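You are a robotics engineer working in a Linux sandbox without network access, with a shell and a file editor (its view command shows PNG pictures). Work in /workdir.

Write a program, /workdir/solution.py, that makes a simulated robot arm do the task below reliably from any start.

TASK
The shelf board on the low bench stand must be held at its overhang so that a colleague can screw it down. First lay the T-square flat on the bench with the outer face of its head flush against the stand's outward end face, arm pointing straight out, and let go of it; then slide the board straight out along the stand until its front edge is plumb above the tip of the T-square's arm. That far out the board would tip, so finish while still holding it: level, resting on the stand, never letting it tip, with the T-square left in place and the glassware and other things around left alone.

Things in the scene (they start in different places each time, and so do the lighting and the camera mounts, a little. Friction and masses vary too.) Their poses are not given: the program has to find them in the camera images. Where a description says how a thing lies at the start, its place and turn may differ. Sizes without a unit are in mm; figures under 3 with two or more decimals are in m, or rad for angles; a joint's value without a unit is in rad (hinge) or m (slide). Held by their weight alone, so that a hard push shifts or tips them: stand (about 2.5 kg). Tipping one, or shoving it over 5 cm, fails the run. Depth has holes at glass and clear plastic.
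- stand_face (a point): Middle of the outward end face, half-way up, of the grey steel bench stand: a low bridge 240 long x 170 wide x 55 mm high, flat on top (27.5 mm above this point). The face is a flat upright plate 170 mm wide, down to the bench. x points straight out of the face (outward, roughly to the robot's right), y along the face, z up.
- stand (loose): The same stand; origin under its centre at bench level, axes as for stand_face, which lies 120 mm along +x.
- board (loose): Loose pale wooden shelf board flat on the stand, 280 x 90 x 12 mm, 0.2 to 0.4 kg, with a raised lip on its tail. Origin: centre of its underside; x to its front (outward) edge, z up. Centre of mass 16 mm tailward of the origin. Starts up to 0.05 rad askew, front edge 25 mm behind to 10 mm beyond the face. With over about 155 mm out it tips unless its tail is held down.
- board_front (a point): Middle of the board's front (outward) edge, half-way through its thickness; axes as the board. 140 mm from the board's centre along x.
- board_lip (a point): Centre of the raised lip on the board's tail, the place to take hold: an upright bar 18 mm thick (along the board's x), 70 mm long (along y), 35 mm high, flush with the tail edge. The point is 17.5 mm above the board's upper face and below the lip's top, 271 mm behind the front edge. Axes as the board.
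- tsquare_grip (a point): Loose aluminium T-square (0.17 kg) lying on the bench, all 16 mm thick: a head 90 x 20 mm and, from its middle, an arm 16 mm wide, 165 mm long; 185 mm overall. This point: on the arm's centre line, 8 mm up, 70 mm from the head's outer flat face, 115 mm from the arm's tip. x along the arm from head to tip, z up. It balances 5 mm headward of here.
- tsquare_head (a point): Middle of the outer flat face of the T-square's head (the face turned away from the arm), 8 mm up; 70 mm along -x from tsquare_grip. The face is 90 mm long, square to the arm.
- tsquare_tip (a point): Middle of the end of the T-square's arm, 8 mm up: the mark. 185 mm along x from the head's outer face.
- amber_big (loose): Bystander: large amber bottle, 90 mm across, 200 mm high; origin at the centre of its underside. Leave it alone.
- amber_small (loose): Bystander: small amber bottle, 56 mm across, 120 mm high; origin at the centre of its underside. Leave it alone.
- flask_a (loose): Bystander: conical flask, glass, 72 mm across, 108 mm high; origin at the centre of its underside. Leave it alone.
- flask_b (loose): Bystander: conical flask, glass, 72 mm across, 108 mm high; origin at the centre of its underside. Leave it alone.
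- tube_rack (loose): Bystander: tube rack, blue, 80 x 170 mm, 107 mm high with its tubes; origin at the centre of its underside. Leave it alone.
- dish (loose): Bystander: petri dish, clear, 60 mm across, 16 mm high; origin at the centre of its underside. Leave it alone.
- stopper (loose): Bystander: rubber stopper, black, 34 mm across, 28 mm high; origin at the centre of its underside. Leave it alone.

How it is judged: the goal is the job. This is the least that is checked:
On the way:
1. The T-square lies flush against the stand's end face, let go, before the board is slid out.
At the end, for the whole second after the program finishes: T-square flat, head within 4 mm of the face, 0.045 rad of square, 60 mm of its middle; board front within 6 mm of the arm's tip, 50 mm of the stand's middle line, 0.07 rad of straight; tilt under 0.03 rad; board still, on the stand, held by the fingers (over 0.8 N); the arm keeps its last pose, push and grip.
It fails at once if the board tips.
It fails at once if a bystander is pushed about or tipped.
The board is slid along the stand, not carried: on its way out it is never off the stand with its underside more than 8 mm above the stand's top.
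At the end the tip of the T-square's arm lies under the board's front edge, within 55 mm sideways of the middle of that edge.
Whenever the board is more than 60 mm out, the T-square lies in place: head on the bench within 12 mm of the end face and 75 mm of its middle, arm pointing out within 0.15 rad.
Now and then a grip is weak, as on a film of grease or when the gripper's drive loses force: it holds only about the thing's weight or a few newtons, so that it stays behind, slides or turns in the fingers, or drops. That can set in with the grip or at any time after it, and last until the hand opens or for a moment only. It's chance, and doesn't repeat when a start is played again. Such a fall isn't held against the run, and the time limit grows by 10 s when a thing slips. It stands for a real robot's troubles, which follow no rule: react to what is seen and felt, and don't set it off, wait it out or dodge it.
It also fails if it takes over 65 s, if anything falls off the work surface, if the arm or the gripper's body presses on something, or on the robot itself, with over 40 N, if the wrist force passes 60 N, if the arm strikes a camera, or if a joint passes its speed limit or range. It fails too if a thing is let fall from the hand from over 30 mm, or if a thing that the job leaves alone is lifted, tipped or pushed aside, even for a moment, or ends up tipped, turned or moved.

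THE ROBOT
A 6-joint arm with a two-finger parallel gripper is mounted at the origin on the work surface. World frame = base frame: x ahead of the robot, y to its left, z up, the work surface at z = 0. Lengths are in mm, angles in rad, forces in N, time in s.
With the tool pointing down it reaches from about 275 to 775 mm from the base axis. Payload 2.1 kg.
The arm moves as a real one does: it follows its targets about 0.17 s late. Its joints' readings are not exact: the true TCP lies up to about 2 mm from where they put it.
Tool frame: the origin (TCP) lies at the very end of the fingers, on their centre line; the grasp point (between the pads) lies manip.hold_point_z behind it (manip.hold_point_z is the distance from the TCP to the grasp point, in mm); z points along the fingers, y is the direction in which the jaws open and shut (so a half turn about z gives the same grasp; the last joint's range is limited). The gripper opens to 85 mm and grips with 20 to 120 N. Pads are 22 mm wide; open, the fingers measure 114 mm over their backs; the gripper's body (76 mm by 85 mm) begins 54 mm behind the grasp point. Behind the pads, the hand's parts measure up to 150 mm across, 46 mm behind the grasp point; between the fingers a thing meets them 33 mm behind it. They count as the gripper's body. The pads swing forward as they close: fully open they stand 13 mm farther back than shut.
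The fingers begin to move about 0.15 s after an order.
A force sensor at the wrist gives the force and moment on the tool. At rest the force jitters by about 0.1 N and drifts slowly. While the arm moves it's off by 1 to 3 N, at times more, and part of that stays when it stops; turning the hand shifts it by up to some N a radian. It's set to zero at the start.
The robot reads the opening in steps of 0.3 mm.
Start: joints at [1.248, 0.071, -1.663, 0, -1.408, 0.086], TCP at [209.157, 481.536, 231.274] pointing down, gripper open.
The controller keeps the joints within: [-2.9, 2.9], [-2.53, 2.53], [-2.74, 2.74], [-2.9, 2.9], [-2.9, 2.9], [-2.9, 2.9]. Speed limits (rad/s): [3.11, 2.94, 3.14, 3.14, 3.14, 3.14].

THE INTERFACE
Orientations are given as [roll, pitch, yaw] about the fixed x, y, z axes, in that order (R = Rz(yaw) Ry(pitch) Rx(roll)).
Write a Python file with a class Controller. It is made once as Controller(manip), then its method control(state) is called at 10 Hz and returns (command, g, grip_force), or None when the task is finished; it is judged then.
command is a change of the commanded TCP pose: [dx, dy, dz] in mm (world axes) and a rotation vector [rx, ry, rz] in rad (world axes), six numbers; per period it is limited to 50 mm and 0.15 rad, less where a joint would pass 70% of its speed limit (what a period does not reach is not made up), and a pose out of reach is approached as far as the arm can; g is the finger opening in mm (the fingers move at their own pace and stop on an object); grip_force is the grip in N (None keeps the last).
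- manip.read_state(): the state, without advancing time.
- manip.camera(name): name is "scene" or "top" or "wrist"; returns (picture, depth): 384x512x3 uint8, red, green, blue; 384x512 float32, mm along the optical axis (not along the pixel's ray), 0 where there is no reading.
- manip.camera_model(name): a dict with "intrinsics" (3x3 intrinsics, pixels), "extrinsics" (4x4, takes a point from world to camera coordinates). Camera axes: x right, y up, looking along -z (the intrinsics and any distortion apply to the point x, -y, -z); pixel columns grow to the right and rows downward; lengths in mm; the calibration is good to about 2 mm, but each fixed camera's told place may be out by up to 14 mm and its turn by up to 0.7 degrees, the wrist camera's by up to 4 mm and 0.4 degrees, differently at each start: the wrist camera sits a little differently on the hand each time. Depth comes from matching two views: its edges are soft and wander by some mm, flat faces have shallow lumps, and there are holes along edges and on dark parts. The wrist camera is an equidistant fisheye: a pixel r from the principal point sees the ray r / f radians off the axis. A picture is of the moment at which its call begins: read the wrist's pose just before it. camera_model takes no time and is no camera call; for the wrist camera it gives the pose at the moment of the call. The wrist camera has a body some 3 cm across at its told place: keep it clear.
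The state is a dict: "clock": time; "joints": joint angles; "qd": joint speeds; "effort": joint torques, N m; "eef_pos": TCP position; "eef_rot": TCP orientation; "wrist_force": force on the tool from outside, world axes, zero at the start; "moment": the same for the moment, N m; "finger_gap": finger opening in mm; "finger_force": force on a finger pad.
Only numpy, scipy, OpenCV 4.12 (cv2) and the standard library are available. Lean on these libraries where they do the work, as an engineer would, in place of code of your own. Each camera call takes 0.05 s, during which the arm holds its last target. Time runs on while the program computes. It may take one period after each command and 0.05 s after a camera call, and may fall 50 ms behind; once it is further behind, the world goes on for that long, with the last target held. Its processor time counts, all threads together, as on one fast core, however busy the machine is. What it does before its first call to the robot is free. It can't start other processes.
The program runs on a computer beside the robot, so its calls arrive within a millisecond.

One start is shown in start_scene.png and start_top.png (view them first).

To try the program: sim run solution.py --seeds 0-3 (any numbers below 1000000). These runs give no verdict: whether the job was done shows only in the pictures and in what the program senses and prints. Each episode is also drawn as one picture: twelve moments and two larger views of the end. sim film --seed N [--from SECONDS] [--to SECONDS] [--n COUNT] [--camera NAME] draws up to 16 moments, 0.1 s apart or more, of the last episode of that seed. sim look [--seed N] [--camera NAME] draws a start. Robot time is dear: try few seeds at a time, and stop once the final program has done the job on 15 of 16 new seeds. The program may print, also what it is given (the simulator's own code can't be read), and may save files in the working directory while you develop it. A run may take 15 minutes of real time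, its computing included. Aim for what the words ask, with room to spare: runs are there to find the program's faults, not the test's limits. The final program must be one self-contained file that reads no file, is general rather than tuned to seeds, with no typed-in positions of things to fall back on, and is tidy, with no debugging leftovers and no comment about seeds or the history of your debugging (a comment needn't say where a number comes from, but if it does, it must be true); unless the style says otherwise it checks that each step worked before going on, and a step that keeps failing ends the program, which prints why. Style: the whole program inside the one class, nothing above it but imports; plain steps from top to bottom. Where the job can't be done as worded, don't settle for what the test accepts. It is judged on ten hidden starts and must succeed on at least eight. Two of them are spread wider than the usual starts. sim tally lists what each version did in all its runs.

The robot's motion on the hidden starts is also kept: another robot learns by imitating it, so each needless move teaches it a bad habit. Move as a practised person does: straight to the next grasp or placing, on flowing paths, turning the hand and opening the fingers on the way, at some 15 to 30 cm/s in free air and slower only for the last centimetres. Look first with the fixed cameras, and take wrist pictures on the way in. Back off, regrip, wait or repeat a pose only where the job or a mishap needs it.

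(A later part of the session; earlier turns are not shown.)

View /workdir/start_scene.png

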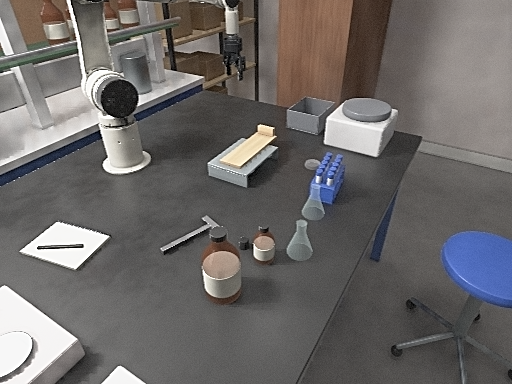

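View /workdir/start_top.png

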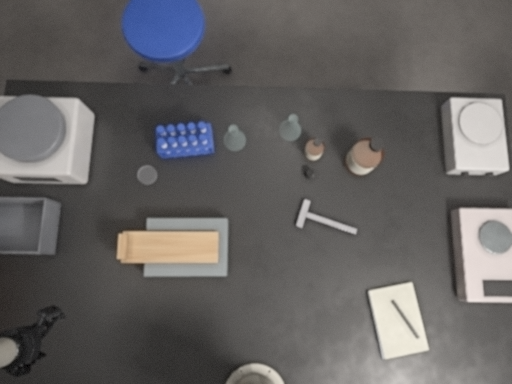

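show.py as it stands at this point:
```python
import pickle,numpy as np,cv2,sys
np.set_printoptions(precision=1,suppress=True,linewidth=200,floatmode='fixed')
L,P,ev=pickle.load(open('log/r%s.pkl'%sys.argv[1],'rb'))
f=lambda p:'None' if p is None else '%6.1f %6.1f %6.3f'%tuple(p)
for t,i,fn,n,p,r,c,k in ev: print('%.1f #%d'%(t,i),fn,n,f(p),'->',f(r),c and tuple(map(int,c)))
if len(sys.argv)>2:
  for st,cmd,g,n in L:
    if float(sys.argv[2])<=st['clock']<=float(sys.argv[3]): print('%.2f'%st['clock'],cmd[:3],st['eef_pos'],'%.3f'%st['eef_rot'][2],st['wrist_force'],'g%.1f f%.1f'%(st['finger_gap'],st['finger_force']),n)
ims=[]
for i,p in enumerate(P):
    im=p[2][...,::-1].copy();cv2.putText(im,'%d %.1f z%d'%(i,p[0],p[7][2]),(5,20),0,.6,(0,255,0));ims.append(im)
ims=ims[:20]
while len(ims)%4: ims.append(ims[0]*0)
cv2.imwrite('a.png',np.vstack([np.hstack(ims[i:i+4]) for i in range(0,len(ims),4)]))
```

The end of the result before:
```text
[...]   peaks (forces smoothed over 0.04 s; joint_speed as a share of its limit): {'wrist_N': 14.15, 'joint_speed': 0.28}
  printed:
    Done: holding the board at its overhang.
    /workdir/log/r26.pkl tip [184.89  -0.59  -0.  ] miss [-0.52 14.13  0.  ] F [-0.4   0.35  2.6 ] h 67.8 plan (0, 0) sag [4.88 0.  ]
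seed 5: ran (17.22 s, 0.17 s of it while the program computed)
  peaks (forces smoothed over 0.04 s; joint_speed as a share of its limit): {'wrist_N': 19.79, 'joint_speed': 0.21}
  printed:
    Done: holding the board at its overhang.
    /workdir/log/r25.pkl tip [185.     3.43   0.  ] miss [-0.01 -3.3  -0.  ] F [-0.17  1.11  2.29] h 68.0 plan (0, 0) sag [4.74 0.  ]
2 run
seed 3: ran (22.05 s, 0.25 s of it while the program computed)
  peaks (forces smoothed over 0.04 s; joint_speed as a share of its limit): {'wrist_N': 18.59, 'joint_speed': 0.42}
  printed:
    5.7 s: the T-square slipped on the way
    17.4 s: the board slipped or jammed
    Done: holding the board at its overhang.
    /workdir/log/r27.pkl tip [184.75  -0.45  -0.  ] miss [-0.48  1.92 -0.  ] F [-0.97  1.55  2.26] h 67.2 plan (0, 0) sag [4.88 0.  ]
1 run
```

```bash
cd /workdir; python3 show.py 24 10.5 20|cut -c1-130; echo; python3 show.py 22 6 9.5|cut -c1-130;echo; python3 show.py 25 6 11|cut -c1-130; python3 - <<'E'
import pickle,numpy as np
for k in range(16,28):
    L,P,ev=pickle.load(open(f'log/r{k}.pkl','rb'))
    F=np.array([np.linalg.norm(l[0]['wrist_force']) for l in L]);i=F.argmax()
    print(k,F[i].round(1),L[i][3],L[i][0]['wrist_force'].round(1),len(P),[(e[2],e[3]) for e in ev if e[5] is None])
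E
```

```bash
cd /workdir; ls -t pics | head -3; cp pics/$(ls -t pics | head -1) b.png
```

View /workdir/b.png

```text
2.0 #1 spot_stand S  650.0   65.0 -1.421 ->  632.1   51.4 -1.442 (38, 121, 168)
2.0 #1 spot_stand B  618.5  334.9 -1.396 ->  608.3  325.5 -1.404 (41, 114, 41)
3.6 #2 spot_tsquare T  547.1 -288.6 -2.662 ->  557.8 -286.9 -2.711 (80, 66, 69)
3.9 #3 spot_tsquare T  557.8 -286.9 -2.711 ->  558.5 -286.5 -2.714 (85, 118, 160)
6.7 #4 spot_in_hand T  623.5  -40.6  4.565 ->  625.1  -41.4  4.567 (79, 44, 73)
6.7 #4 spot_in_hand S  632.1   51.4 -1.442 -> None (0, 0, 0)
7.2 #5 spot_in_hand T  633.8   30.9 -1.458 ->  633.7   30.7 -1.459 (79, 43, 73)
7.2 #5 spot_in_hand S  632.1   51.4 -1.442 ->  633.1   56.1 -1.441 (36, 21, 54)
9.4 #6 spot_placing S  633.1   56.1 -1.441 ->  632.6   55.8 -1.444 (33, 23, 71)
9.4 #6 spot_placing T  633.1   56.1 -1.441 ->  633.7   56.0 -1.445 (36, 87, 123)
10.7 #7 spot_board S  632.6   55.8 -1.444 ->  629.5   55.7 -1.447 (42, 120, 162)
10.7 #7 spot_board B  608.3  325.5 -1.404 ->  607.2  325.3 -1.405 (105, 154, 158)
11.2 #8 spot_board S  629.5   55.7 -1.447 ->  629.0   54.0 -1.444 (69, 109, 142)
11.2 #8 spot_board B  607.2  325.3 -1.405 ->  606.0  324.7 -1.402 (98, 174, 144)
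13.2 #9 spot_board S  629.0   54.0 -1.444 ->  629.6   53.8 -1.441 (64, 85, 143)
13.2 #9 spot_board B  613.9  264.2 -1.416 ->  613.5  263.5 -1.417 (63, 103, 106)
14.0 #10 spot_overhang S  629.6   53.8 -1.441 ->  629.6   53.5 -1.442 (63, 81, 143)
14.0 #10 spot_overhang B  613.6  259.6 -1.416 ->  613.5  258.3 -1.415 (31, 101, 64)
14.7 #11 spot_overhang S  629.6   53.5 -1.442 ->  630.1   53.4 -1.442 (82, 79, 161)
14.7 #11 spot_overhang B  623.7  185.6 -1.432 ->  623.6  185.7 -1.432 (32, 102, 64)
15.5 #12 spot_overhang S  630.1   53.4 -1.442 ->  630.2   54.4 -1.443 (88, 79, 167)
15.5 #12 spot_overhang B  630.3  140.9 -1.442 ->  630.2  141.0 -1.442 (33, 103, 65)
10.51 [617.4 232.0 163.5] [624.2 173.7 164.3] 0.807 [-1.6 -0.7 -0.6] g41.9 f0.0 go_to_lip/glide
10.61 [615.2 254.5 160.0] [622.0 196.4 166.1] 0.711 [-0.1 -0.7 -1.0] g41.9 f0.0 go_to_lip/glide
10.71 [612.6 276.3 152.9] [619.8 219.1 166.3] 0.616 [-0.5 -1.3 -2.1] g41.9 f0.0 go_to_lip/glide
10.86 [610.4 296.2 140.7] [616.5 248.8 162.9] 0.496 [ 1.0 -1.5  2.1] g41.9 f0.0 go_to_lip/glide
10.96 [608.8 310.6 124.6] [614.6 265.4 158.7] 0.418 [ 0.9 -0.7  1.6] g41.9 f0.0 go_to_lip/glide
11.06 [607.9 319.0 107.7] [612.8 284.6 149.7] 0.338 [-1.6  1.3 -0.6] g41.9 f0.0 go_to_lip/glide
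11.16 [606.8 322.8  92.3] [610.7 301.4 135.8] 0.272 [-1.3 -0.8  0.7] g41.9 f0.0 go_to_lip/glide
11.31 [606.4 324.3  80.1] [608.3 316.1 114.1] 0.211 [-0.6 -0.7 -0.7] g41.9 f0.0 go_to_lip/glide
11.41 [606.2 324.7  71.6] [608.5 320.9 102.9] 0.190 [ 0.3 -0.5 -0.0] g41.9 f0.0 go_to_lip/glide
11.51 [606.1 324.7  67.0] [607.5 323.1  89.6] 0.177 [-0.3 -1.9  0.1] g41.9 f0.0 go_to_lip/glide
11.61 [606.1 324.7  67.0] [606.6 324.0  78.2] 0.171 [-1.7 -2.1 -0.5] g41.9 f0.0 go_to_lip/arrive
11.71 [606.1 324.7  67.0] [606.3 324.3  71.1] 0.169 [-1.1 -0.5 -1.6] g41.9 f0.0 go_to_lip/arrive
11.81 [606.1 324.7  67.0] [606.2 324.5  68.5] 0.168 [-0.6 -0.3 -0.7] g41.9 f0.0 close_on
11.91 [606.1 324.7  68.2] [606.5 324.8  68.2] 0.168 [-0.6 -0.6 -0.2] g41.9 f0.0 close_on
12.01 [606.1 324.7  68.2] [606.5 324.9  68.1] 0.168 [-0.4 -1.0 -0.5] g36.2 f0.0 close_on
12.11 [606.1 324.7  68.2] [606.4 325.0  68.1] 0.169 [-0.7 -0.6 -0.5] g21.1 f0.0 close_on
12.21 [606.8 318.8  68.2] [606.4 325.0  68.2] 0.169 [ 0.4 -0.9  5.0] g17.8 f32.6 slide_board/glide
12.31 [608.3 307.9  68.2] [606.4 325.0  68.2] 0.169 [-0.1  0.8  1.3] g17.8 f32.2 slide_board/glide
12.41 [609.7 296.9  68.2] [606.1 322.0  68.0] 0.170 [-1.2  1.8  1.2] g17.8 f15.5 slide_board/glide
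12.51 [611.1 286.0  68.2] [606.9 313.6  67.6] 0.168 [-0.4  0.8 -0.4] g17.8 f7.5 slide_board/glide
12.61 [612.5 275.1  68.2] [608.6 302.7  67.9] 0.164 [-0.3  1.1 -2.0] g17.8 f7.3 slide_board/glide
12.71 [613.9 264.2  68.2] [610.4 291.6  68.3] 0.160 [ 0.2  0.0 -1.5] g17.8 f7.2 slide_board/glide
12.81 [613.9 264.2  68.2] [611.9 280.8  68.5] 0.158 [-1.3  0.0 -1.6] g17.8 f7.1 slide_board/glide
12.91 [613.9 264.2  68.2] [613.3 270.6  68.6] 0.155 [-0.7 -0.8 -0.4] g17.8 f7.1 take_lip_again/release
13.01 [613.9 264.2  68.2] [614.1 265.5  68.8] 0.153 [-0.3 -0.4 -0.8] g17.8 f7.1 take_lip_again/release
13.11 [613.9 264.2  68.2] [614.1 264.8  68.7] 0.154 [-0.5 -0.4 -0.2] g23.8 f0.0 take_lip_again/release
13.21 [613.5 263.5  67.0] [614.0 264.7  68.4] 0.155 [-0.6 -1.0 -0.2] g38.5 f0.0 take_lip_again/glide
13.36 [613.5 263.5  67.0] [613.9 264.7  68.2] 0.155 [-0.5 -0.7 -0.4] g41.9 f0.0 close_on
13.46 [613.5 263.5  68.2] [613.6 264.4  67.6] 0.155 [-0.8 -0.5 -0.5] g41.9 f0.0 close_on
13.56 [613.5 263.5  68.2] [613.4 264.0  67.3] 0.154 [-0.5 -0.5 -0.8] g36.2 f0.0 close_on
13.66 [613.5 263.5  68.2] [613.6 263.9  67.7] 0.154 [-0.4 -0.5 -0.8] g21.1 f0.0 close_on
13.76 [614.3 257.5  68.2] [613.7 263.8  68.1] 0.154 [-0.5 -0.2 -2.9] g17.8 f30.4 slide_board/glide
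13.86 [615.7 246.6  68.2] [613.7 263.4  68.2] 0.154 [-0.6 -0.1 -2.5] g17.8 f30.3 slide_board/glide
13.96 [617.2 235.7  68.2] [613.8 259.9  68.1] 0.155 [-0.3  0.2 -2.4] g17.8 f30.4 slide_board/glide
14.11 [618.7 224.8  68.1] [615.4 248.7  68.4] 0.151 [-0.7  0.8 -2.2] g17.8 f30.2 slide_board/glide
14.21 [620.2 213.9  68.1] [616.7 240.5  68.4] 0.149 [-0.9 -0.5 -2.6] g17.8 f30.2 slide_board/glide
14.31 [621.6 203.0  68.0] [618.0 230.4  68.3] 0.147 [-0.7  0.3 -3.2] g17.8 f30.2 slide_board/glide
14.41 [623.1 192.1  67.9] [619.6 219.6  68.4] 0.144 [ 0.7 -0.8 -3.0] g17.8 f30.2 slide_board/glide
14.51 [624.6 181.2  67.8] [621.1 208.8  68.3] 0.142 [ 0.4 -0.1 -3.9] g17.8 f30.2 slide_board/glide
14.61 [626.0 170.3  67.7] [622.5 198.0  68.2] 0.139 [ 0.7 -0.7 -2.9] g17.8 f30.2 slide_board/glide
14.71 [627.7 159.5  67.6] [624.0 187.2  68.1] 0.137 [ 0.3 -0.9 -2.3] g17.8 f30.3 slide_board/glide
14.86 [629.2 149.5  67.5] [625.9 173.0  68.1] 0.133 [-0.7 -0.8 -0.7] g17.8 f30.4 slide_board/glide
14.96 [630.2 143.2  67.4] [627.2 164.9  68.0] 0.133 [ 0.2  0.7 -1.6] g17.8 f30.6 slide_board/glide
15.06 [630.4 141.7  67.3] [628.6 155.5  68.0] 0.131 [-0.3  2.3 -0.9] g17.8 f30.7 slide_board/glide
15.16 [630.4 141.7  67.3] [629.9 147.6  68.0] 0.128 [ 0.2 -0.7  1.1] g17.8 f30.8 slide_board
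15.26 [630.4 141.7  67.2] [630.5 143.5  68.0] 0.127 [-0.8  0.3  1.6] g17.8 f31.0 slide_board
15.36 [630.4 141.7  67.2] [630.7 142.5  68.0] 0.127 [-0.7  1.2  3.2] g17.8 f31.2 slide_board
15.46 [630.4 141.7  67.2] [630.7 142.5  67.9] 0.128 [-0.7  1.1  4.2] g17.8 f31.3 

1.8 #1 spot_stand S  470.0  110.0 -1.721 ->  482.5  111.5 -1.715 (82, 151, 233)
1.8 #1 spot_stand B  521.5  389.9 -1.671 ->  534.3  393.0 -1.683 (43, 132, 107)
3.3 #2 spot_tsquare T  567.5 -183.5 -1.782 ->  561.5 -185.1 -1.784 (79, 68, 57)
3.6 #3 spot_tsquare T  561.5 -185.1 -1.784 ->  561.8 -184.9 -1.789 (79, 114, 150)
6.1 #4 spot_in_hand T  503.8   -3.5  4.546 ->  502.8   -3.2  4.549 (79, 39, 73)
6.1 #4 spot_in_hand S  482.5  111.5 -1.715 -> None (0, 0, 0)
9.6 #5 spot_placing S  482.5  111.5 -1.715 ->  482.7  112.8 -1.714 (83, 39, 122)
9.6 #5 spot_placing T  482.5  111.5 -1.715 ->  482.9  113.0 -1.716 (36, 85, 121)
11.1 #6 spot_board S  482.7  112.8 -1.714 ->  483.4  112.5 -1.715 (68, 107, 176)
11.1 #6 spot_board B  534.3  393.0 -1.683 ->  535.0  394.1 -1.684 (113, 155, 173)
11.4 #7 spot_board S  483.4  112.5 -1.715 ->  483.5  111.9 -1.714 (68, 106, 139)
11.4 #7 spot_board B  535.0  394.1 -1.684 ->  534.9  393.6 -1.682 (95, 173, 135)
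13.4 #8 spot_overhang S  483.5  111.9 -1.714 ->  484.0  112.7 -1.714 (55, 84, 141)
13.4 #8 spot_overhang B  523.8  317.1 -1.694 ->  524.0  318.8 -1.691 (32, 105, 65)
14.1 #9 spot_overhang S  484.0  112.7 -1.714 ->  484.2  113.2 -1.715 (81, 79, 160)
14.1 #9 spot_overhang B  513.4  242.7 -1.706 ->  513.3  242.6 -1.707 (30, 105, 67)
14.9 #10 spot_overhang S  484.2  113.2 -1.715 ->  484.4  113.6 -1.716 (85, 79, 164)
14.9 #10 spot_overhang B  507.5  197.8 -1.715 ->  507.4  197.8 -1.715 (32, 104, 64)
6.07 [479.0 -18.8  35.5] [493.0 -67.6  39.3] 1.404 [-0.4  0.5 -2.5] g15.1 f25.2 carry_tsquare/glide
6.22 [475.0   0.2  31.0] [485.8 -42.6  39.1] 1.412 [-0.7  0.5 -1.5] g15.1 f25.2 carry_tsquare/glide
6.32 [472.7  15.5  24.7] [482.0 -27.9  37.4] 1.413 [-0.1 -0.9 -0.5] g15.1 f25.2 carry_tsquare/glide
6.42 [472.0  26.5  17.7] [478.0 -10.4  34.0] 1.417 [-0.0 -0.4 -0.8] g15.1 f25.2 carry_tsquare/glide
6.52 [472.2  33.4  11.5] [475.1   6.4  29.3] 1.421 [-1.1  0.5 -1.4] g15.1 f25.2 carry_tsquare/glide
6.62 [472.6  36.9   7.5] [473.8  19.7  23.4] 1.423 [ 1.2 -0.2  0.5] g15.1 f25.2 carry_tsquare/glide
6.72 [472.6  36.9   5.0] [472.9  28.7  16.3] 1.424 [-1.0 -0.2 -2.2] g15.1 f25.2 seat_tsquare/glide
6.82 [472.7  37.7   5.0] [472.4  34.0  10.4] 1.424 [ 0.2 -0.2 -1.5] g15.1 f25.2 seat_tsquare/feel
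6.92 [472.8  38.5   5.0] [472.4  36.0   6.9] 1.423 [ 0.0 -0.1 -1.7] g15.1 f25.2 seat_tsquare/feel
7.02 [472.9  39.3   5.0] [472.5  36.8   5.6] 1.422 [-0.2  0.0 -1.3] g15.1 f25.2 seat_tsquare/feel
7.12 [473.1  40.1   5.0] [472.6  37.7   5.3] 1.422 [-0.1 -0.3 -1.4] g15.1 f25.2 seat_tsquare/feel
7.22 [473.2  40.9   5.0] [472.5  38.6   5.2] 1.423 [-0.1  0.1 -1.2] g15.1 f25.2 seat_tsquare/feel
7.32 [473.3  41.7   5.0] [472.7  39.6   5.1] 1.423 [ 0.2  0.3 -1.1] g15.1 f25.2 seat_tsquare/feel
7.42 [473.4  42.5   5.0] [473.0  40.5   5.2] 1.423 [-0.6 -0.0 -1.4] g15.1 f25.2 seat_tsquare/feel
7.52 [473.5  43.3   5.0] [473.2  41.4   5.2] 1.423 [-0.2  0.3 -1.2] g15.1 f25.2 seat_tsquare/feel
7.62 [473.6  44.1   5.0] [473.4  42.2   5.2] 1.423 [-0.1  0.3 -1.5] g15.1 f25.2 seat_tsquare/feel
7.72 [473.7  44.8   5.0] [473.5  43.0   5.2] 1.423 [ 0.2  0.2 -1.6] g15.1 f25.2 seat_tsquare/feel
7.82 [473.9  45.6   5.0] [473.7  43.8   5.2] 1.423 [ 0.2  0.6 -1.5] g15.1 f25.2 seat_tsquare/feel
7.92 [474.0  46.4   5.0] [473.9  44.6   5.2] 1.424 [-0.1  0.1 -1.4] g15.1 f25.2 seat_tsquare/feel
8.02 [474.1  47.2   5.0] [474.0  45.4   5.2] 1.424 [-0.2  0.1 -1.1] g15.1 f25.2 seat_tsquare/feel
8.12 [474.2  48.0   5.0] [474.1  46.2   5.2] 1.423 [-0.3  0.1 -1.9] g15.1 f25.2 seat_tsquare/feel
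8.22 [474.3  48.8   5.0] [474.2  47.0   5.2] 1.424 [-0.1 -0.2 -1.9] g15.1 f25.2 seat_tsquare/feel
8.32 [474.4  49.6   5.0] [474.3  47.8   5.2] 1.423 [-0.6 -0.3 -2.1] g15.1 f25.2 seat_tsquare/feel
8.42 [474.2  48.4   5.0] [474.3  47.8   5.3] 1.424 [-0.4 -7.5 -0.7] g15.1 f25.3 seat_tsquare/feel
8.52 [474.2  48.4   4.2] [474.3  48.2   5.2] 1.424 [-0.8 -7.2 -0.3] g15.1 f25.4 seat_tsquare/feel
8.62 [474.2  48.4   3.4] [474.3  48.2   5.2] 1.424 [-0.7 -6.9 -0.2] g15.1 f25.4 seat_tsquare/feel
8.72 [474.2  48.4   2.6] [474.2  48.2   5.0] 1.424 [-0.4 -5.9 -0.6] g15.1 f25.4 seat_tsquare/feel
8.82 [474.2  48.4   4.3] [474.3  48.2   4.8] 1.424 [-6.2 -5.8 15.6] g15.1 f27.3 seat_tsquare/feel
8.92 [474.2  48.4   4.3] [474.3  48.2   4.8] 1.425 [-7.1 -6.7 19.1] g15.1 f27.8 seat_tsquare/release
9.02 [474.2  48.4   4.3] [474.3  48.2   4.8] 1.425 [-6.1 -6.2 17.5] g15.1 f27.5 seat_tsquare/release
9.12 [474.2  48.4   4.3] [474.6  48.5   4.7] 1.424 [ 0.4 -0.2 -0.2] g21.1 f0.0 seat_tsquare/release
9.22 [474.1  47.0  10.1] [474.6  48.6   4.7] 1.424 [-0.1 -0.4 -0.1] g35.8 f0.0 go_to_lip/glide
9.32 [473.8  45.1  21.9] [474.6  48.7   4.8] 1.424 [-0.0 -0.2 -0.5] g41.9 f0.0 go_to_lip/glide
9.42 [473.8  44.4  39.8] [473.8  47.9   7.8] 1.424 [-0.6  0.3 -1.2] g41.9 f0.0 go_to_lip/glide

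2.0 #1 spot_stand S  505.0  185.0 -1.671 ->  504.8  181.6 -1.691 (100, 158, 277)
2.0 #1 spot_stand B  542.8  476.6 -1.771 ->  541.1  473.8 -1.737 (49, 181, 185)
3.7 #2 spot_tsquare T  534.8 -223.4 -2.502 ->  532.5 -224.1 -2.511 (82, 118, 108)
4.0 #3 spot_tsquare T  532.5 -224.1 -2.511 ->  532.6 -223.1 -2.510 (61, 115, 122)
7.0 #4 spot_in_hand T  507.7   79.3 -1.850 ->  507.7   79.7 -1.854 (7, 76, 70)
7.0 #4 spot_in_hand S  504.8  181.6 -1.691 -> None (0, 0, 0)
7.5 #5 spot_in_hand T  502.8  161.1 -1.700 ->  502.6  161.0 -1.699 (6, 76, 70)
7.5 #5 spot_in_hand S  504.8  181.6 -1.691 -> None (0, 0, 0)
10.5 #6 spot_placing S  504.8  181.6 -1.691 -> None (0, 1, 0)
10.5 #6 spot_placing T  504.8  181.6 -1.691 ->  505.0  182.0 -1.693 (27, 108, 135)
10.6 #7 spot_placing S  504.8  181.6 -1.691 -> None (4, 3, 5)
10.6 #7 spot_placing T  504.8  181.6 -1.691 ->  505.2  181.9 -1.694 (26, 108, 134)
10.8 #8 spot_placing S  504.8  181.6 -1.691 -> None (30, 6, 36)
10.8 #8 spot_placing T  504.8  181.6 -1.691 ->  505.2  181.8 -1.693 (28, 108, 136)
10.9 #9 spot_placing S  504.8  181.6 -1.691 ->  502.0  182.2 -1.693 (39, 12, 45)
10.9 #9 spot_placing T  504.8  181.6 -1.691 ->  505.3  181.8 -1.692 (37, 110, 147)
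12.1 #10 spot_board S  502.0  182.2 -1.693 ->  501.6  182.3 -1.692 (109, 144, 262)
12.1 #10 spot_board B  541.1  473.8 -1.737 ->  538.0  474.7 -1.736 (85, 166, 156)
12.4 #11 spot_board S  501.6  182.3 -1.692 ->  501.3  182.1 -1.692 (82, 135, 233)
12.4 #11 spot_board B  538.0  474.7 -1.736 ->  537.9  474.6 -1.737 (56, 176, 165)
14.5 #12 spot_overhang S  501.3  182.1 -1.692 ->  502.3  183.6 -1.692 (51, 78, 145)
14.5 #12 spot_overhang B  526.9  387.7 -1.717 ->  526.5  387.3 -1.719 (29, 101, 60)
15.2 #13 spot_overhang S  502.3  183.6 -1.692 ->  503.5  183.9 -1.691 (86, 79, 165)
15.2 #13 spot_overhang B  518.4  310.0 -1.702 ->  518.4  310.1 -1.702 (30, 101, 59)
15.9 #14 spot_overhang S  503.5  183.9 -1.691 ->  503.9  184.5 -1.691 (77, 79, 172)
15.9 #14 spot_overhang B  514.8  269.9 -1.692 ->  515.0  269.9 -1.693 (28, 102, 60)
6.07 [ 485.8 -107.2   38.0] [ 484.4 -154.9   39.0] -2.258 [ 0.9 -2.2 -1.1] g15.1 f25.8 carry_tsquare/glide
6.17 [486.5 -88.1  38.0] [ 485.0 -135.8   39.0] -2.212 [ 0.9 -0.8 -1.3] g15.1 f25.8 carry_tsquare/glide
6.27 [487.2 -69.0  38.0] [ 485.7 -116.7   39.0] -2.167 [-0.2  0.7 -3.0] g15.1 f25.8 carry_tsquare/glide
6.37 [487.9 -49.9  38.0] [486.3 -97.6  39.0] -2.121 [ 1.1 -0.7 -2.7] g15.1 f25.8 carry_tsquare/glide
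6.47 [488.6 -30.8  38.0] [487.0 -78.6  39.0] -2.076 [ 1.2 -2.2 -2.9] g15.1 f25.8 carry_tsquare/glide
6.57 [489.3 -11.7  38.0] [487.6 -59.5  39.0] -2.030 [ 1.3 -2.1 -2.1] g15.1 f25.8 carry_tsquare/glide
6.67 [490.0   7.4  37.9] [488.3 -40.4  39.0] -1.985 [ 2.7  0.1 -0.5] g15.1 f25.8 carry_tsquare/glide
6.77 [490.8  26.6  36.9] [488.9 -21.4  39.0] -1.939 [-1.8 -2.3 -2.4] g15.1 f25.8 carry_tsquare/glide
6.87 [491.6  45.7  34.8] [489.5  -2.3  39.0] -1.894 [ 1.0  1.0 -3.5] g15.1 f25.8 carry_tsquare/glide
6.97 [492.8  64.5  31.0] [489.8  16.8  38.4] -1.850 [ 0.6 -0.8 -3.2] g15.1 f25.8 carry_tsquare/glide
7.12 [493.8  80.9  25.6] [490.9  41.8  36.3] -1.794 [-0.9 -2.3 -1.5] g15.1 f25.8 carry_tsquare/glide
7.22 [494.8  93.2  19.2] [492.2  55.9  33.7] -1.764 [ 0.4 -1.7 -0.8] g15.1 f25.8 carry_tsquare/glide
7.32 [495.5 101.5  13.0] [493.2  71.8  29.2] -1.733 [ 0.1 -0.4 -0.5] g15.1 f25.8 carry_tsquare/glide
7.42 [496.0 106.1   8.2] [494.2  85.9  23.3] -1.709 [-0.1 -1.3 -0.6] g15.1 f25.8 carry_tsquare/glide
7.52 [496.2 106.8   7.5] [494.8  96.2  16.7] -1.696 [ 0.5 -0.0 -1.4] g15.1 f25.8 carry_tsquare/glide
7.67 [496.2 106.8   5.0] [495.2 104.1   9.5] -1.689 [-0.2 -0.6 -2.3] g15.1 f25.8 seat_tsquare/glide
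7.77 [496.3 107.6   5.0] [495.8 105.7   8.1] -1.689 [ 0.7 -0.9 -1.5] g15.1 f25.8 seat_tsquare/feel
7.87 [496.4 108.4   5.0] [496.5 106.4   6.9] -1.689 [ 0.6 -1.3 -1.9] g15.1 f25.8 seat_tsquare/feel
7.97 [496.5 109.2   5.0] [496.4 107.0   5.8] -1.689 [ 0.9 -0.7 -1.8] g15.1 f25.8 seat_tsquare/feel
8.07 [496.6 110.0   5.0] [496.5 107.9   5.5] -1.689 [ 0.9 -1.0 -1.6] g15.1 f25.8 seat_tsquare/feel
8.17 [496.7 110.8   5.0] [496.6 108.8   5.4] -1.689 [ 0.4 -0.9 -1.3] g15.1 f25.8 seat_tsquare/feel
8.27 [496.8 111.6   5.0] [496.7 109.7   5.4] -1.689 [ 0.5 -0.7 -1.8] g15.1 f25.8 seat_tsquare/feel
8.37 [496.9 112.4   5.0] [496.8 110.6   5.3] -1.689 [ 0.8 -0.9 -1.5] g15.1 f25.8 seat_tsquare/feel
8.47 [497.0 113.2   5.0] [497.0 111.4   5.3] -1.689 [ 0.9 -0.7 -1.6] g15.1 f25.8 seat_tsquare/feel
8.57 [497.1 114.0   5.0] [497.1 112.2   5.3] -1.689 [ 1.2 -0.8 -1.7] g15.1 f25.8 seat_tsquare/feel
8.67 [497.2 114.8   5.0] [497.2 113.0   5.2] -1.689 [ 1.2 -0.8 -1.7] g15.1 f25.8 seat_tsquare/feel
8.77 [497.3 115.6   5.0] [497.3 113.8   5.2] -1.689 [ 1.1 -0.7 -1.6] g15.1 f25.8 seat_tsquare/feel
8.87 [497.4 116.4   5.0] [497.3 114.6   5.2] -1.689 [ 0.8 -1.1 -1.4] g15.1 f25.8 seat_tsquare/feel
8.97 [497.5 117.2   5.0] [497.4 115.3   5.2] -1.689 [ 0.5 -1.1 -1.5] g15.1 f25.8 seat_tsquare/feel
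9.07 [497.6 118.0   5.0] [497.4 116.1   5.2] -1.689 [ 0.3 -1.1 -1.6] g15.1 f25.8 seat_tsquare/feel
9.17 [497.7 118.8   5.0] [497.5 116.9   5.2] -1.689 [ 0.5 -0.6 -0.8] g15.1 f25.8 seat_tsquare/feel
9.27 [497.5 117.6   5.0] [497.5 117.1   5.2] -1.688 [ 1.0 -7.0 -0.7] g15.1 f25.9 seat_tsquare/feel
9.37 [497.5 117.6   4.2] [497.5 117.3   5.2] -1.688 [ 0.3 -7.4  0.2] g15.1 f26.0 seat_tsquare/feel
9.47 [497.5 117.6   3.4] [497.5 117.4   5.1] -1.688 [ 0.3 -7.1  0.0] g15.1 f26.0 seat_tsquare/feel
9.57 [497.5 117.6   2.6] [497.5 117.4   5.0] -1.688 [ 0.3 -6.4  0.1] g15.1 f26.0 seat_tsquare/feel
9.67 [497.5 117.6   4.3] [497.5 117.4   4.8] -1.688 [-4.3 -7.2 15.2] g15.1 f27.8 seat_tsquare/feel
9.77 [497.5 117.6   4.3] [497.5 117.4   4.7] -1.688 [-4.9 -7.6 17.7] g15.1 f28.1 seat_tsquare/release
9.87 [497.5 117.6   4.3] [497.5 117.4   4.8] -1.688 [-4.9 -7.3 17.6] g15.1 f28.1 seat_tsquare/release
9.97 [497.5 117.6   4.3] [497.8 117.7   4.7] -1.688 [ 1.0 -1.0  0.6] g21.1 f0.0 seat_tsquare/release
10.07 [497.4 116.3  10.1] [497.9 117.8   4.6] -1.688 [ 0.8 -1.0  0.4] g35.8 f0.0 go_to_lip/glide
10.17 [497.1 114.4  21.9] [497.9 117.9   4.8] -1.688 [ 0.8 -0.9 -0.0] g41.9 f0.0 go_to_lip/glide
10.27 [497.1 113.7  39.8] [497.2 117.3   7.8] -1.687 [ 0.3 -1.3 -1.5] g41.9 f0.0 go_to_lip/glide
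10.37 [497.6 117.7  62.9] [496.5 115.5  16.4] -1.684 [-0.4 -1.1 -0.4] g41.9 f0.0 go_to_lip/glide
10.47 [498.9 128.3  85.1] [496.3 114.4  31.2] -1.673 [ 0.8  0.2 -1.4] g41.9 f0.0 go_to_lip/glide
10.62 [500.8 143.9 103.3] [498.5 117.2  58.7] -1.640 [ 1.1 -0.5 -0.9] g41.9 f0.0 go_to_lip/glide
10.77 [503.0 162.5 117.6] [499.6 126.2  81.2] -1.585 [ 2.3 -0.2 -0.9] g41.9 f0.0 go_to_lip/glide
10.92 [505.5 182.7 129.0] [501.1 140.8  99.8] -1.512 [-0.1 -1.1  1.0] g41.9 f0.0 go_to_lip/glide
16 13.0 seat_tsquare/release [-2.9 -2.2 12.5] 12 [('spot_in_hand', 'S')]
17 11.9 seat_tsquare/release [-4.4 -4.  10.3] 12 [('spot_in_hand', 'S')]
18 8.3 slide_board/glide [0.2 2.8 7.8] 12 [('spot_in_hand', 'S')]
19 13.9 seat_tsquare/release [-3.2 -4.7 12.7] 13 [('spot_in_hand', 'S'), ('spot_placing', 'T')]
20 19.7 seat_tsquare/release [-5.5 -7.2 17.5] 12 [('spot_in_hand', 'S')]
21 18.6 seat_tsquare/release [-6.1 -5.8 16.6] 12 [('spot_in_hand', 'S')]
22 21.5 seat_tsquare/release [-7.1 -6.7 19.1] 11 [('spot_in_hand', 'S')]
23 14.8 seat_tsquare/feel [-2.7 -5.  13.7] 12 [('spot_in_hand', 'S')]
24 11.8 seat_tsquare/release [-3.2 -5.4 10. ] 13 [('spot_in_hand', 'S')]
25 19.9 seat_tsquare/release [-4.9 -7.6 17.7] 15 [('spot_in_hand', 'S'), ('spot_in_hand', 'S'), ('spot_placing', 'S'), ('spot_placing', 'S'), ('spot_placing', 'S')]
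26 15.1 seat_tsquare/release [-5.3 -7.  12.3] 16 [('spot_in_hand', 'S'), ('spot_in_hand', 'S'), ('spot_placing', 'S'), ('spot_placing', 'S'), ('spot_placing', 'S'), ('spot_placing', 'S')]
27 19.2 seat_tsquare/feel [-5.3 -1.3 18.4] 18 [('spot_placing', 'S'), ('spot_in_hand', 'S')]
```

```text
film_40_3.png
film_39_5.png
film_39_0.png
```

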